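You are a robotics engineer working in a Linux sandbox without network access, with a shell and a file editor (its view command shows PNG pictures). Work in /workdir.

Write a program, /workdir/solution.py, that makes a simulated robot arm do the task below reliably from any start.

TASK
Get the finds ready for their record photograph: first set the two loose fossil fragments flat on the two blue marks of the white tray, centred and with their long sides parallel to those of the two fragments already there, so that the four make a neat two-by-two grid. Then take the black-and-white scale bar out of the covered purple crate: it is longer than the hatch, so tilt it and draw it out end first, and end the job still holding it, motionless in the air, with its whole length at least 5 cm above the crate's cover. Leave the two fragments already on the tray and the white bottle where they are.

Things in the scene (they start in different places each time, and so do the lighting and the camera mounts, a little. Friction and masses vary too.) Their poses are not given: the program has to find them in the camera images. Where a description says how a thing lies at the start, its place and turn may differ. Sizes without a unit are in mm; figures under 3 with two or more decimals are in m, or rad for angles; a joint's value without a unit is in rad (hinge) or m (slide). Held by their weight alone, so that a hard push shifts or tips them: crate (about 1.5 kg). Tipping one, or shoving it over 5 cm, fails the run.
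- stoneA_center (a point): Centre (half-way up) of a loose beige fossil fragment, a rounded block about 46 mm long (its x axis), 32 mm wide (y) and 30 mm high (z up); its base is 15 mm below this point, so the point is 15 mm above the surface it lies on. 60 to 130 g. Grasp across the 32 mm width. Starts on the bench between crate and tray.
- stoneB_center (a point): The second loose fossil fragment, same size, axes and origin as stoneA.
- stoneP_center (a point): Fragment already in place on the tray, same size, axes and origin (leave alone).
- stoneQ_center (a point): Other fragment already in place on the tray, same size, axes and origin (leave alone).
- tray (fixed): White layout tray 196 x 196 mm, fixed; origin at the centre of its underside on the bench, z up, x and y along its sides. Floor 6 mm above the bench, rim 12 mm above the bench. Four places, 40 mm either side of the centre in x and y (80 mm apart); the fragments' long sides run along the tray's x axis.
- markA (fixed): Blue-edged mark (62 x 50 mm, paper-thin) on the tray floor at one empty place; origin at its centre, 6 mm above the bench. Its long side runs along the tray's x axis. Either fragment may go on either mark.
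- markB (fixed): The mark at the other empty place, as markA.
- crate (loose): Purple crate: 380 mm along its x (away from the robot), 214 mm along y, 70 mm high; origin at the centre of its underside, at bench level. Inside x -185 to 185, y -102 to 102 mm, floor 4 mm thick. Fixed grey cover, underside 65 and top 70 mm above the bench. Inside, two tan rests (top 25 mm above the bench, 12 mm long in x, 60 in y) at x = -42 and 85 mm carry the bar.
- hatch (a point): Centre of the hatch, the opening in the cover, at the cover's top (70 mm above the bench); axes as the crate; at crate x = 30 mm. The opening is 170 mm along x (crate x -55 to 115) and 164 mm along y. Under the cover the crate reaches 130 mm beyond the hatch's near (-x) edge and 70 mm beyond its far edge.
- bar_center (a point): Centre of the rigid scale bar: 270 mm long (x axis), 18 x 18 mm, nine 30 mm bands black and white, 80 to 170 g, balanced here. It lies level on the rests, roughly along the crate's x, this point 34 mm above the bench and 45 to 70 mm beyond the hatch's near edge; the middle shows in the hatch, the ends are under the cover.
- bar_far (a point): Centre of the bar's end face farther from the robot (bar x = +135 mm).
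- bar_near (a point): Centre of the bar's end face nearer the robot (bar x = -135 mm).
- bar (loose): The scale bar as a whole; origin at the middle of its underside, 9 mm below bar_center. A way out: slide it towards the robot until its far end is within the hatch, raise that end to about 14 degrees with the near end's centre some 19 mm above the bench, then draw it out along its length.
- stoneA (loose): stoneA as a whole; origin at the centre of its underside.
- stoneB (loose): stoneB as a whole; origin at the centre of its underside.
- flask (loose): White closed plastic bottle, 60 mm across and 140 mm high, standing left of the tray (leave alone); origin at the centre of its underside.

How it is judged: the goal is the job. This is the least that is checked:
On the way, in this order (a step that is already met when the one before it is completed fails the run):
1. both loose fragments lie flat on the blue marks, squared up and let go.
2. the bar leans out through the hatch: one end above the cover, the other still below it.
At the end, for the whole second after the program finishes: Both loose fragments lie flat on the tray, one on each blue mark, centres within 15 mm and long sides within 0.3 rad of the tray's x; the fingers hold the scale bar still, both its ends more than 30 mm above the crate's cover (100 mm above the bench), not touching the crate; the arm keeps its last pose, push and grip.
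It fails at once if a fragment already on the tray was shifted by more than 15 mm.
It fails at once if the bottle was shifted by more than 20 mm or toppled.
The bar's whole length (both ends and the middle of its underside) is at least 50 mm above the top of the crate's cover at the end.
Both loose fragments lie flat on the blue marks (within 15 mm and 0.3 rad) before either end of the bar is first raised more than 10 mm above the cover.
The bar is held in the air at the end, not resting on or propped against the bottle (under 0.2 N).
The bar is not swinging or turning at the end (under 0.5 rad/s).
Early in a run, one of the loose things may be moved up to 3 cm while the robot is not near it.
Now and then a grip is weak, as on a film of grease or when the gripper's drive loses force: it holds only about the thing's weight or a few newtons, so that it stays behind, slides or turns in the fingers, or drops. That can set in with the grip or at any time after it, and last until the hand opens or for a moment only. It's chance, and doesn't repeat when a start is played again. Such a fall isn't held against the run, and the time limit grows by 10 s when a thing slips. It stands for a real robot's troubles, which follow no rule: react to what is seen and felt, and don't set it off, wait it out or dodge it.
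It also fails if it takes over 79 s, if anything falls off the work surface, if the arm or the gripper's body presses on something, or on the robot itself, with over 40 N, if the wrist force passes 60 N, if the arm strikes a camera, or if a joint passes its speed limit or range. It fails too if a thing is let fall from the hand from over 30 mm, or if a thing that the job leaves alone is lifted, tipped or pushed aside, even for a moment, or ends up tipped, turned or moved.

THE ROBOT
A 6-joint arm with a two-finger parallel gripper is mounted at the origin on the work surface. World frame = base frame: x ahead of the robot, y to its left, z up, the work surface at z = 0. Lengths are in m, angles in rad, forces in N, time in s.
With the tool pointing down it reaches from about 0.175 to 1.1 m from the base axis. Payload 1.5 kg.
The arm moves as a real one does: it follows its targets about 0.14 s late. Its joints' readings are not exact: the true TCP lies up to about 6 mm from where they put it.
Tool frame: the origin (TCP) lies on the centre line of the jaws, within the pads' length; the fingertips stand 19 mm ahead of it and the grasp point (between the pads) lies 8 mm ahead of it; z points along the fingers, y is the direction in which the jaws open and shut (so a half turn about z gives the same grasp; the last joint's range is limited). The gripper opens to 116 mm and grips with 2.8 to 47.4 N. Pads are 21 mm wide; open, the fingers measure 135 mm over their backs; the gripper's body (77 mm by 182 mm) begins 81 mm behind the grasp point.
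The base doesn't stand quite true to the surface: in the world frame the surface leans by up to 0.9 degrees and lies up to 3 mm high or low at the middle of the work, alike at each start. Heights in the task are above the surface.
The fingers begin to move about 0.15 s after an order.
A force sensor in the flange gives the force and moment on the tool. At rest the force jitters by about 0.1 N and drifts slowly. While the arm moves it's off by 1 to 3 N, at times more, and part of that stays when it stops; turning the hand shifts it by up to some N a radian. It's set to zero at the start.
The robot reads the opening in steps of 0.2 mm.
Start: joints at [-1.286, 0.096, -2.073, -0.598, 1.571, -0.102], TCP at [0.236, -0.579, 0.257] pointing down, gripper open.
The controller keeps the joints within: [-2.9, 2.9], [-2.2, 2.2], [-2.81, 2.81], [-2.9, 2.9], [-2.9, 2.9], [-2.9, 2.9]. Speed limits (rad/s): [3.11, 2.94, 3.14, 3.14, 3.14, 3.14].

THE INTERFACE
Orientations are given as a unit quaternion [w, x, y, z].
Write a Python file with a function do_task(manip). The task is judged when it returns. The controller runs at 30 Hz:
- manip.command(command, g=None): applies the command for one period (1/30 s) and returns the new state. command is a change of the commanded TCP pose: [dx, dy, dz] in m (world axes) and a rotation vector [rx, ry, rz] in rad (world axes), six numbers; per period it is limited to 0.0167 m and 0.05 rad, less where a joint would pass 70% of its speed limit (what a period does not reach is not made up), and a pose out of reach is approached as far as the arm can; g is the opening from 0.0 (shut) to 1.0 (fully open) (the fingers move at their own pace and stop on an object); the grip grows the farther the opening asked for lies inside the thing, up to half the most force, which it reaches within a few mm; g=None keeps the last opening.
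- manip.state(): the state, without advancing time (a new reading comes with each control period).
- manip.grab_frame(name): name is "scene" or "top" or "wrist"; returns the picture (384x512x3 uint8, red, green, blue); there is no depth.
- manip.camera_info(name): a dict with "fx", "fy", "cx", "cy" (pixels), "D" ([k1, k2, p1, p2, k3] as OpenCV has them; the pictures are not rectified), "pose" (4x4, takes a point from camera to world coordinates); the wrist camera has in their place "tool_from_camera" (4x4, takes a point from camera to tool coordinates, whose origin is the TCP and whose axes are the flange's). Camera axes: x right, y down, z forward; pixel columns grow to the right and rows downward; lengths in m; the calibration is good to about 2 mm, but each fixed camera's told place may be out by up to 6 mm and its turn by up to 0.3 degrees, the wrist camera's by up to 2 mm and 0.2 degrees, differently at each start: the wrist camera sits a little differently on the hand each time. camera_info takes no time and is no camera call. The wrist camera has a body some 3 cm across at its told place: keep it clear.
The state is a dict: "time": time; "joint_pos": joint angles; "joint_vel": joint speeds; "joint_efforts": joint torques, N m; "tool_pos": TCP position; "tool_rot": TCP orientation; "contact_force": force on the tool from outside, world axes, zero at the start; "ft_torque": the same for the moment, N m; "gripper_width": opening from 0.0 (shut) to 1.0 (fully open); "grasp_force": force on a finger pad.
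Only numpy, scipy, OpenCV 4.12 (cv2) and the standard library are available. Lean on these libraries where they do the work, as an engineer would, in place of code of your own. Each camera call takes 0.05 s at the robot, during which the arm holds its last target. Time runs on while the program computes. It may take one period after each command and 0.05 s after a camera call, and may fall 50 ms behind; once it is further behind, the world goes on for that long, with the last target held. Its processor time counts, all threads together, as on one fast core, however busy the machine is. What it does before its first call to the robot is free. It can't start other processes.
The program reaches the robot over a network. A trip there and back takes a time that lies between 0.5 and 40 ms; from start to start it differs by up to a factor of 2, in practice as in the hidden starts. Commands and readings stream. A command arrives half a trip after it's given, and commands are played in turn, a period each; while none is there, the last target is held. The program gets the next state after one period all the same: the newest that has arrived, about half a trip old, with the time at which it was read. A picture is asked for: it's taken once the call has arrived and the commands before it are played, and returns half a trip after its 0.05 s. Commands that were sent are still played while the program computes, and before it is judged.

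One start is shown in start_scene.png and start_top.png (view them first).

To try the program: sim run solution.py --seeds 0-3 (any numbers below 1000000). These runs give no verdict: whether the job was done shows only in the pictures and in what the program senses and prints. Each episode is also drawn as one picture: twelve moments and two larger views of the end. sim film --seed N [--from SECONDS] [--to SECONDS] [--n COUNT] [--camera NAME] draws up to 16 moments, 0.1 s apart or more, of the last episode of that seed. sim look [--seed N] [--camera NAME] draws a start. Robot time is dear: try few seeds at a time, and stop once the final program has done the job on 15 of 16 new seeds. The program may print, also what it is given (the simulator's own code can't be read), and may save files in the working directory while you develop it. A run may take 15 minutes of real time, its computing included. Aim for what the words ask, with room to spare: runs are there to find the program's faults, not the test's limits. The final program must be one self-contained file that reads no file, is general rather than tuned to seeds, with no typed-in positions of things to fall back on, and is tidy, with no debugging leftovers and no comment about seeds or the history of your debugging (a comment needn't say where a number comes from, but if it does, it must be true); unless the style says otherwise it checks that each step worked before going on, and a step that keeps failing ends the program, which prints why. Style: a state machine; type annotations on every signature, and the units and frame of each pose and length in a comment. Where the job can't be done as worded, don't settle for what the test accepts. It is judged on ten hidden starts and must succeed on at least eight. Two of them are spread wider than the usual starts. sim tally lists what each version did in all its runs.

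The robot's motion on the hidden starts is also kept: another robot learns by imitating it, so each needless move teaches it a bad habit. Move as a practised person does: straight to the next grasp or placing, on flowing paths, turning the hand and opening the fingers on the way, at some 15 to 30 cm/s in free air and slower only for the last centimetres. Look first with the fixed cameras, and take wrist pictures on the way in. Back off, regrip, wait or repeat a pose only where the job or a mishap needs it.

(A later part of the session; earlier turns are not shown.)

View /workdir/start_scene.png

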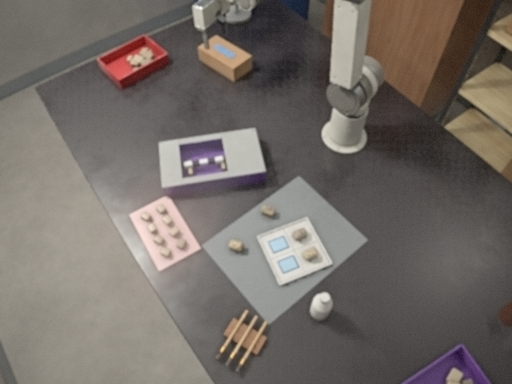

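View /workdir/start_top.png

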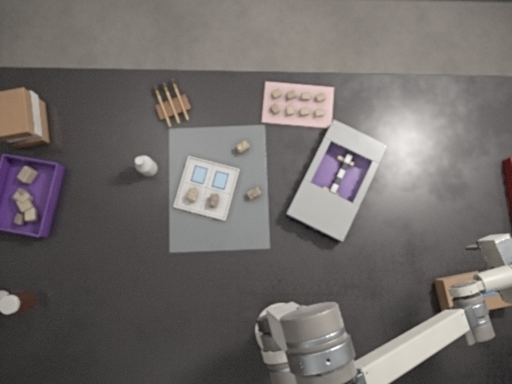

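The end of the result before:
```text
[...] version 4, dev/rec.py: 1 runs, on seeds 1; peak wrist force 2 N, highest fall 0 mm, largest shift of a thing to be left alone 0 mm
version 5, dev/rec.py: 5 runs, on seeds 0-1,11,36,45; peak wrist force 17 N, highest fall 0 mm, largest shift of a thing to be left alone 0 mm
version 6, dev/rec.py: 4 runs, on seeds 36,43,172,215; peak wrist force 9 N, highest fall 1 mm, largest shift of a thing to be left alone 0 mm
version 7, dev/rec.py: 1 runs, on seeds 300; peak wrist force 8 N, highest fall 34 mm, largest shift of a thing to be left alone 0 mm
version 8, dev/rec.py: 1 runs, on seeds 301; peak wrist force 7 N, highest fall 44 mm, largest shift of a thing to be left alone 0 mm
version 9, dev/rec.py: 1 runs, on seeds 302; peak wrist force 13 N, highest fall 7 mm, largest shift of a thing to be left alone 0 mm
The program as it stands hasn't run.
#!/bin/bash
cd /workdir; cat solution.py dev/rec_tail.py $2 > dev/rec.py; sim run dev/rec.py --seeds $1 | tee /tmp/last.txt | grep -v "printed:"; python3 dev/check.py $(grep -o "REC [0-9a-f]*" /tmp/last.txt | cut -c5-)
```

```bash
cd /workdir && sed -n '/def reach_stone/,$p' solution.py; cat dev/rec_tail.py; cat dev/lib.py
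```

```text
    def reach_stone(self) -> Step:
        """Go to the next fragment, correcting the way from a wrist picture on the way in."""
        hand, pick = self.hand, self.choose()
        if pick is None:
            return Step.REACH_BAR
        self.pick, hand.opening = pick, pick.opening
        # The hand stays above the gate (z, m) until it has seen where the fragment and the crate are.
        by_crate = beyond(pick.grasp, self.crate, CRATE) < 0.1
        gate = OVER_COVER if by_crate else pick.grasp[2] + 0.038
        drop = gate + (0.035 if apart(hand.lead, pick.grasp) > 0.06 else 0.0)
        hand.follow(*hand.arch(pick.grasp, OVER_STONES, drop + 0.02, drop), (at_height(pick.grasp, gate), STEADY))
        hand.travel(lambda: hand.near(pick.grasp, 0.035))
        view = hand.look()
        if by_crate:
            self.update_crate(*fit_crate(view, self.crate, 0.04, (14, 6, 2)))
        other = 1 - pick.stone
        in_way = apart(self.stones[other], pick.grasp) < 0.13 and not any(self.lies_on(other, m) for m in self.tray.marks)
        if not self.spot(view, 0.06, 0.055 if in_way else 0.0):
            return self.setback("a fragment is not where it was", Step.FIND_STONE)

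        options = (self.plan(pick.stone, pick.mark, endwise, pick.grasp[3]) for endwise in (False, True))
        self.pick = pick = min(options, key=lambda new: new.cost + 0.6 * (new.endwise != pick.endwise))
        hand.opening = pick.opening
        if not hand.descend((at_height(pick.grasp, gate), STEADY), (raised(pick.grasp, 0.03), STEADY),
                            (pick.grasp, CAREFUL)):
            return self.setback("the fingers met something on the way down", Step.FIND_STONE)
        return Step.GRIP_STONE

    def grip_stone(self) -> Step:
        """Shut the fingers, and note how the fragment sits in them."""
        hand, pick = self.hand, self.pick
        gripped, room = hand.shut(pick.span), self.bottle_room(pick.mark, pick.endwise)
        if room < BOTTLE_ROOM + 0.03:  # it may have been moved into the way
            self.bottle = find_bottle(hand.watch(self.camera), self.bottle, 0.04, self.surveyed)
        if not gripped or self.bottle_room(pick.mark, pick.endwise) < min(room, BOTTLE_ROOM) - 0.006:
            hand.let_go(pick.opening)
            return self.setback("the grip on a fragment will not do", Step.REACH_STONE)
        if pick.stone in self.fallen and hand.width < (STONE[1] + STONE[2]) / 2:
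            hand.let_go(pick.opening)
            return self.give_up("a fragment has rolled onto its side in its fall")

        # The fingers have squared it. Its place is taken from the camera that will see the mark.
        self.gripped, at = hand.look(), self.stones[pick.stone]
        side = np.sign(hand.pose[3] - self.tray.frame[3]) if pick.endwise else 0.0
        self.held = pose(relative(hand.pose, at)[0], 0.0, self.floor(at) - hand.pose[2], -side * np.pi / 2)
        seen, support = fit_stone(self.gripped, compose(hand.pose, self.held), pose(0.003, 0.003), (8, 3))
        if support > 0.4:
            self.held[:2] = relative(hand.pose, seen)[:2]
        return Step.CARRY_STONE

    def carry_stone(self) -> Step:
        """Carry the fragment over to its mark and lower it until it touches."""
        hand, pick = self.hand, self.pick
        goal = holding(self.tray.place(pick.mark), self.held)
        over = goal[2] + 0.052  # m, z at which it clears the fragments on the tray
        hand.follow(*hand.arch(goal, over - 0.02, over, over - 0.02))
        hand.travel(lambda: hand.empty(pick.span) or hand.near(goal, 0.055))
        if hand.empty(pick.span):
            return self.lose_stone()

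        view = hand.look()
        view.hide(compose(view.hand, self.held), STONE_SHAPE, margin=6)
        doubt = (0.010 if pick.stone in self.fallen else 0.004) + sag(self.gripped, view, self.held)  # m, in z
        if not self.measure_tray(view):
            return self.setback("the marks are not to be seen", Step.CARRY_STONE)
        shift = holding(self.tray.place(pick.mark), self.held) - goal
        goal = goal + shift
        hand.follow(*((at + shift, speed) for at, speed in hand.route), (raised(goal, max(0.025, doubt)), STEADY),
                    (raised(goal, doubt), CAREFUL), (raised(goal, -0.006), CREEP))
        hand.travel(lambda: hand.empty(pick.span)
                    or hand.push[2] > (1.8 if hand.pose[2] < goal[2] + doubt + 0.004 else 6.0))
        if hand.empty(pick.span):
            return self.lose_stone()
        hand.halt()
        if hand.pose[2] > goal[2] + 0.025:
            return self.setback("something is in the way of the mark", Step.CARRY_STONE)
        self.stones[pick.stone] = compose(hand.pose, self.held)
        return Step.RELEASE_STONE

    def lose_stone(self) -> Step:
        at = compose(self.hand.pose, self.held)
        self.stones[self.pick.stone] = pose(*at[:2], self.floor(at), at[3])
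        self.fallen.add(self.pick.stone)
        return self.setback("a fragment slipped from the fingers", Step.FIND_STONE)

    def release_stone(self) -> Step:
        """Let go, and check as the hand starts up that the fragment lies true."""
        hand, pick = self.hand, self.pick
        hand.let_go(pick.span + (0.012 if pick.endwise else 0.020))
        hand.follow((at_height(hand.lead, OVER_STONES), STEADY))
        hand.play(lambda: len(hand.route) == 0, 0.15)
        view = hand.look()
        if not self.spot(view, 0.04, 0.0):
            return self.setback("the fragment set down is not to be seen", Step.FIND_STONE)
        view.hide(self.stones[pick.stone], STONE_SHAPE)
        self.measure_tray(view)
        if not self.lies_on(pick.stone, pick.mark):
            return self.setback("a fragment lies off its mark", Step.REACH_STONE)
        return Step.REACH_STONE

    def find_stone(self) -> Step:
        """Look for a strayed fragment from above where it should be, from higher up if need be."""
        hand = self.hand
        hand.opening = max(hand.opening, STONE[1] + 0.02)
        for z, back in ((0.12, 0.0), (0.2, 0.04), (0.3, -0.06)):  # m: height, and offset along the hand's -x
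            above = compose(pose(*self.stones[self.pick.stone][:2], z, hand.lead[3]), pose(-back))
            hand.follow(*hand.arch(above, OVER_COVER, z, z))
            hand.travel()
            if self.spot(hand.look(), 0.25, 0.04):  # in falling it may have struck the other
                return Step.REACH_STONE
        return self.setback("a fragment is lost from sight", Step.FIND_STONE)

    # ------------------------------------------------------------------------------ the scale bar

    def reach_bar(self) -> Step:
        """Go to the bar's middle, correcting the way from a wrist picture on the way in."""
        hand = self.hand
        if self.bar_fallen:  # look the whole hatch over, at rest
            x = np.clip(relative(self.crate, self.bar)[0], 0.02, 0.08)
            above = compose(self.crate, pose(x, pitch=BAR_GRIP[4]))
            hand.opening = BAR_OPENING
            hand.follow(*hand.arch(above, OVER_COVER, 0.145, 0.145))
            hand.travel()
            guesses = varied(BAR_FALLEN, 0, steps(0.048, 0.004), 0, steps(0.3, 0.05))
        else:
            above = compose(self.bar, BAR_GRIP)
            hand.follow(*hand.arch(above, OVER_STONES, 0.165, 0.135), (at_height(above, OVER_COVER), STEADY))
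            hand.travel(lambda: hand.near(above, 0.035))
            guesses = varied(BAR_ON_RESTS, 0, steps(0.032, 0.004), 0, steps(0.16, 0.04))
        view, bar = hand.look(), None
        if self.update_crate(*fit_hatch(view, fit_crate(view, self.crate, 0.05, (14, 6))[0])):
            guesses[:, :3], guesses[:, 3] = placed(self.crate, guesses[:, :3]), guesses[:, 3] + self.crate[3]
            bar = likeliest_bar(view, self.crate, guesses, self.bar)
        if bar is None or (bar := settle_bar(view, self.crate, bar, self.bar_fallen)) is None:
            return self.lose_bar("the bar is not to be seen")

        self.bar, local = bar, relative(self.crate, bar)
        # The fingertips keep off the near rest, and off the cover if the bar lies on it.
        keep_off = pose(max(0.0, RESTS[0][1] + 0.016 - local[0]), 0.0, 0.003 * (local[2] > COVER_TOP))
        grasp = compose(bar, BAR_GRIP + keep_off)
        hand.opening = BAR_OPENING
        if not hand.descend((at_height(grasp, max(OVER_COVER, grasp[2] + 0.035)), STEADY),
                            (raised(grasp, 0.025), STEADY), (grasp, CAREFUL)):
            return self.lose_bar("the fingers met something in the crate")
        return Step.GRIP_BAR

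    def lose_bar(self, reason: str) -> Step:
        self.bar_fallen = True
        return self.setback(reason, Step.REACH_BAR)

    def grip_bar(self) -> Step:
        """Shut the fingers, and measure crate and bar once more with the hand at rest."""
        hand = self.hand
        self.unloaded = hand.forces[-1]
        if not hand.shut(2 * BAR_RADIUS):
            return self.lose_bar("the fingers missed the bar")
        self.grip_force = hand.state["grasp_force"]
        view = hand.look()
        self.update_crate(*fit_hatch(view, self.crate))
        self.held = relative(view.hand, self.bar) * SQUARED
        seen, support = fit_bar(view, self.crate, compose(view.hand, self.held), HELD_BAR_SLACK, (10, 4, 2))
        if support > 0.6:
            self.held = relative(view.hand, seen) * SQUARED
        return Step.DRAW_BAR

    def held_bar(self) -> Array:
        """The pose of the held bar in the crate frame."""
        return relative(self.crate, compose(self.hand.pose, self.held))

    def bar_legs(self, way: Sequence[Leg]) -> list[Leg]:
        """The hand's legs that take the bar through poses (crate frame) in its own upright plane."""
        x, y, _, yaw, _ = self.held_bar()
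        legs = [(holding(compose(self.crate, at * SQUARED + pose(y=y + (at[0] - x) * np.tan(yaw), yaw=yaw)),
                         self.held), speed) for at, speed in way]
        return [(pose(*at[:4], np.clip(at[4], -0.5, 0.5)), speed) for at, speed in legs]

    def way_out(self) -> list[Leg]:
        """The poses (crate frame) and speeds (m/s) that take the held bar out from where it lies."""
        bar = self.held_bar()
        out, near_x = ends_out(bar), bar_ends(bar)[0, 0]
        if out == 2 or near_x > HATCH_NEAR + 0.015:
            way = [(raised(bar, 0.015), CAREFUL)]
        elif out == 1:
            share = np.clip((bar[0] - BAR_TILTED[0]) / (BAR_FREE[0] - BAR_TILTED[0]), 0, 1)
            way = [(raised(bar, 0.003), CAREFUL / 2), (BAR_TILTED + share * (BAR_FREE - BAR_TILTED), CAREFUL / 2),
                   (BAR_FREE, 0.11)]
        else:
            way = [(raised(bar, 0.008), CAREFUL), (BAR_BACK, CAREFUL), (BAR_RISING, CAREFUL), (BAR_TILTED, CAREFUL),
                   (BAR_FREE, 0.11)]
        return [*way, (pose(max(way[-1][0][0], BAR_FREE[0] * (out < 2)), 0.0, BAR_SHOWN), STEADY)]

    def bar_moved(self) -> bool:
        """Whether a wrist picture shows that the bar has moved in the fingers; updates self.held."""
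        view = self.hand.look()
        expected = compose(view.hand, self.held)
        bar, support = fit_bar(view, self.crate, expected, HELD_BAR_SLACK, (8, 4, 2))
        if support < 0.75:
            guesses = varied(self.held, steps(0.04, 0.005), 0, (0, -0.008), 0, steps(0.6, 0.1))
            guesses[:, :3], guesses[:, 3:] = placed(view.hand, guesses[:, :3]), guesses[:, 3:] + view.hand[3:]
            if (guess := likeliest_bar(view, self.crate, guesses, expected)) is not None:
                bar, support = max((bar, support), fit_bar(view, self.crate, guess, HELD_BAR_SLACK, (14, 8, 4, 2)),
                                   key=lambda result: result[1])
        seen = relative(view.hand, bar) * SQUARED
        moved = bool(np.any(np.abs(seen - self.held)[[0, 2, 4]] > (0.004, 0.003, 0.04)))
        if moved and support > 0.5:
            self.held = seen
        return moved or support < 0.4

    def draw_bar(self) -> Step:
        """Draw the bar back, tilt it, draw it out and lift it, watching and feeling for mishaps."""
        hand, legs = self.hand, self.bar_legs(self.way_out())
        hand.follow(*legs)

        def mishap() -> bool:
            # The rests may bear on the gripped bar at first; that force's going away is no knock.
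            knock = min(np.linalg.norm(hand.push), np.linalg.norm(hand.forces[-1] - self.unloaded))
            return hand.empty(2 * BAR_RADIUS) or knock > 7.0

        # One look as the tilting begins, one as the bar comes free and one at rest.
        for legs_left in [count for count in (2, 1) if len(legs) > count + 2] + [None]:
            hand.travel(lambda: mishap() or len(hand.route) == legs_left)
            if hand.empty(2 * BAR_RADIUS):
                hand.follow()
                self.bar = compose(hand.pose, self.held)
                return self.lose_bar("the bar slipped from the fingers")
            if mishap():
                hand.halt()
                hand.step()
                self.bar_moved()
                return self.setback("the bar caught on the crate", Step.REST_BAR)
            if self.bar_moved():
                hand.halt()
                return self.setback("the bar moved in the fingers", Step.REST_BAR)
        if hand.state["grasp_force"] < self.grip_force / 2:
            return self.setback("the grip on the bar has gone weak", Step.REST_BAR)
        if bar_ends(self.held_bar())[:, 2].min() - BAR_RADIUS < COVER_TOP + 0.06:
            return self.setback("the bar is not high enough", Step.DRAW_BAR)
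        return Step.DONE

    def rest_bar(self) -> Step:
        """Lower the bar until the crate bears it and let go, so as to grip it afresh."""
        hand, bar = self.hand, self.held_bar()
        if ends_out(bar) == 2:  # lay it across the hatch
            rest = resting_bar(HATCH_MIDDLE, 2)
            way = [(at_height(rest, max(bar[2], rest[2] + 0.02)), STEADY), (raised(rest, 0.008), CAREFUL)]
        else:
            rest = resting_bar(bar[0], ends_out(bar))
            way = [(raised(rest, 0.008), CAREFUL)] if bar[2] > rest[2] + 0.008 else []
        hand.follow(*self.bar_legs([*way, (rest, 2 * CREEP)]))
        hand.travel(lambda: hand.empty(2 * BAR_RADIUS) or (self.held_bar()[2] < rest[2] + 0.02 and hand.push[2] > 3.0))
        hand.halt()
        self.bar, self.bar_fallen = compose(hand.pose, self.held), True
        hand.let_go(BAR_OPENING)
        return Step.REACH_BAR


def do_task(manip: Any) -> None:
    Job(manip).run()


# ---- development recorder
import pickle as _pk, time as _tm, os as _os
np.set_printoptions(precision=1,suppress=True,linewidth=200)
class _Rec:
    def __init__(s,m):
        s.m=m; s.log=[]; s.pics=[]; s.ev=[]; s.info={n:m.camera_info(n) for n in ('top','scene','wrist')}; s.s0=m.state(); s.hook=None
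    def state(s): return s.m.state()
    def camera_info(s,n): return s.m.camera_info(n)
    def command(s,c,g=None):
        if s.hook: c,g=s.hook(c,g)
        st=s.m.command(c,g); s.log.append((np.array(c),g,st)); return st
    def grab_frame(s,n):
        a=s.m.state(); im=s.m.grab_frame(n); s.pics.append(dict(cam=n,im=im,before=a,after=s.m.state(),tick=len(s.log),tag=s.ev[-1][1])); return im
def do_task(manip):
    r=_Rec(manip); job=Job(r)
    def snap():
        return {k:(v.copy() if isinstance(v,np.ndarray) else [q.copy() for q in v]) for k,v in vars(job).items() if k in('crate','bar','held','stones','bottle')}|({'tray':job.tray.frame.copy(),'marks':job.tray.marks} if hasattr(job,'tray') else {})
    for st in Step:
        n=st.name.lower()
        if hasattr(job,n):
            def w(f=getattr(job,n),n=n):
                r.ev.append((len(r.log),n,r.state()['time'],snap())); return f()
            setattr(job,n,w)
    if 'inject' in globals(): inject(job,r)
    key='%08x'%(hash(tuple(np.round(r.info['top']['pose'][:3,3],5)))&0xffffffff)
    try: job.run()
    finally:
        r.ev.append((len(r.log),'end',r.log[-1][2]['time'] if r.log else 0,snap()))
        print('REC',key,' '.join('%s@%.1f'%(e[1],e[2]) for e in r.ev))
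        _pk.dump(dict(log=r.log,pics=r.pics,ev=r.ev,info=r.info,s0=r.s0),open('/workdir/data/r_%s.pkl'%key,'wb'))
import sys,pickle,glob,time; sys.path.insert(0,'/workdir')
from solution import *
np.set_printoptions(precision=1,suppress=True,linewidth=200)
def load(k): return pickle.load(open('/workdir/data/r_%s.pkl'%k,'rb'))
class Fake:
    def __init__(s,d,p): s.d=d;s.p=p;s.cur=p['before']
    def state(s): return s.cur
    def camera_info(s,n): return s.d['info'][n]
    def grab_frame(s,n): s.cur=s.p['after']; return s.p['im']
def view(d,p):
    h=Hand(Fake(d,p)); return h.look() if p['cam']=='wrist' else h.watch(p['cam'])
def after(d,p): return [e for e in d['ev'] if e[0]>p['tick'] or e[1]=='end'][0][3]
def before(d,p): return [e for e in d['ev'] if e[0]<=p['tick']][-1][3]
def canvas(d,p,v,K=1):
    return cv2.resize((cv2.undistort(p['im'],v.lens,d['info'][p['cam']]['D'])[...,::-1]*(.7+.3*v.clear[...,None])).astype('u1'),None,fx=K,fy=K,interpolation=cv2.INTER_CUBIC)
def draw(im,v,f,shape,c,K=1):
    if np.abs(v.hull(f,shape)).max()<3000: cv2.polylines(im,[np.int32((v.hull(f,shape)+.5)*K*16-8)],True,c,1,cv2.LINE_AA,4)
def grid(ims,n,out='/workdir/m.png'):
    ims=list(ims)
    while len(ims)%n: ims.append(ims[0]*0)
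    cv2.imwrite(out,np.vstack([np.hstack(ims[i:i+n]) for i in range(0,len(ims),n)]))
```

```bash
cd /workdir && cat > /tmp/t1.py <<'E'
import sys; sys.path.insert(0,'/workdir/dev')
from lib import *
np.set_printoptions(precision=3)
d=load('c73088b1')
print([(e[1],round(e[2],1)) for e in d['ev']])
ims=[]
for p in d['pics']:
    if p['tag']=='reach_bar' and p['before']['time']>20:
        v=view(d,p); s=before(d,p) ; s=[e for e in d['ev'] if e[0]<p['tick']][-1][3]
        crate,sup=fit_hatch(v,fit_crate(v,s['crate'],0.05,(14,6))[0])
        g=varied(BAR_FALLEN,0,steps(.048,.004),0,steps(.3,.05))
        g[:,:3],g[:,3]=placed(crate,g[:,:3]),g[:,3]+crate[3]
        b=likeliest_bar(v,crate,g,s['bar'])
        print(p['before']['time'],sup,'exp',relative(crate,s['bar']),'guess',None if b is None else relative(crate,b))
        im=canvas(d,p,v,2)
        if b is not None:
            r=fit_bar(v,crate,b,pose(0.005,0.005,0,0.05),(8,4,2)); print('  fit',relative(crate,r[0]),r[1])
            r2=settle_bar(v,crate,b,True); print('  settle',None if r2 is None else relative(crate,r2))
            for x in BLACK_BANDS: draw(im,v,b,rectangle((BAND,.018),(x,0),.009),(0,0,255),2)
        ims.append(im)
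grid(ims,2)
E
python3 /tmp/t1.py
```

View /workdir/m.png

```text
[('survey', 0.0), ('reach_stone', 0.1), ('grip_stone', 3.7), ('carry_stone', 4.2), ('find_stone', 5.7), ('reach_stone', 6.8), ('grip_stone', 8.2), ('carry_stone', 8.7), ('release_stone', 11.4), ('reach_stone', 11.8), ('grip_stone', 14.3), ('carry_stone', 14.8), ('release_stone', 17.9), ('reach_stone', 18.3), ('reach_bar', 18.3), ('grip_bar', 22.0), ('draw_bar', 22.6), ('reach_bar', 25.9), ('reach_bar', 26.8), ('grip_bar', 29.2), ('draw_bar', 29.7), ('reach_bar', 30.3), ('grip_bar', 33.3), ('draw_bar', 33.8), ('end', 35.6)]
21.1917 0.8658536585365854 exp [0.002 0.    0.031 0.003 0.   ] guess [ 0.013  0.004  0.034 -0.05   0.   ]
  fit [ 0.013  0.003  0.034 -0.049  0.   ] 0.6458333333333334
  settle [ 0.013  0.003  0.034 -0.049  0.   ]
26.6 0.9682539682539683 exp [ 0.093 -0.002  0.152 -0.048  0.031] guess [ 0.082 -0.004  0.07   0.     0.271]
  fit [ 0.083 -0.002  0.071 -0.028  0.271] 0.425531914893617
  settle None
27.4667 0.9365079365079365 exp [ 0.093 -0.002  0.154 -0.049  0.031] guess [ 0.092 -0.004  0.069 -0.05   0.436]
  fit [ 0.091 -0.001  0.069 -0.035  0.436] 0.6834532374100719
  settle [ 0.091 -0.001  0.069 -0.035  0.432]
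31.5 0.9365079365079365 exp [ 0.084 -0.001  0.082 -0.041  0.384] guess [ 0.092  0.     0.069 -0.05   0.436]
  fit [ 0.091 -0.     0.069 -0.044  0.436] 0.7928571428571428
  settle [ 0.091 -0.     0.069 -0.044  0.432]
```

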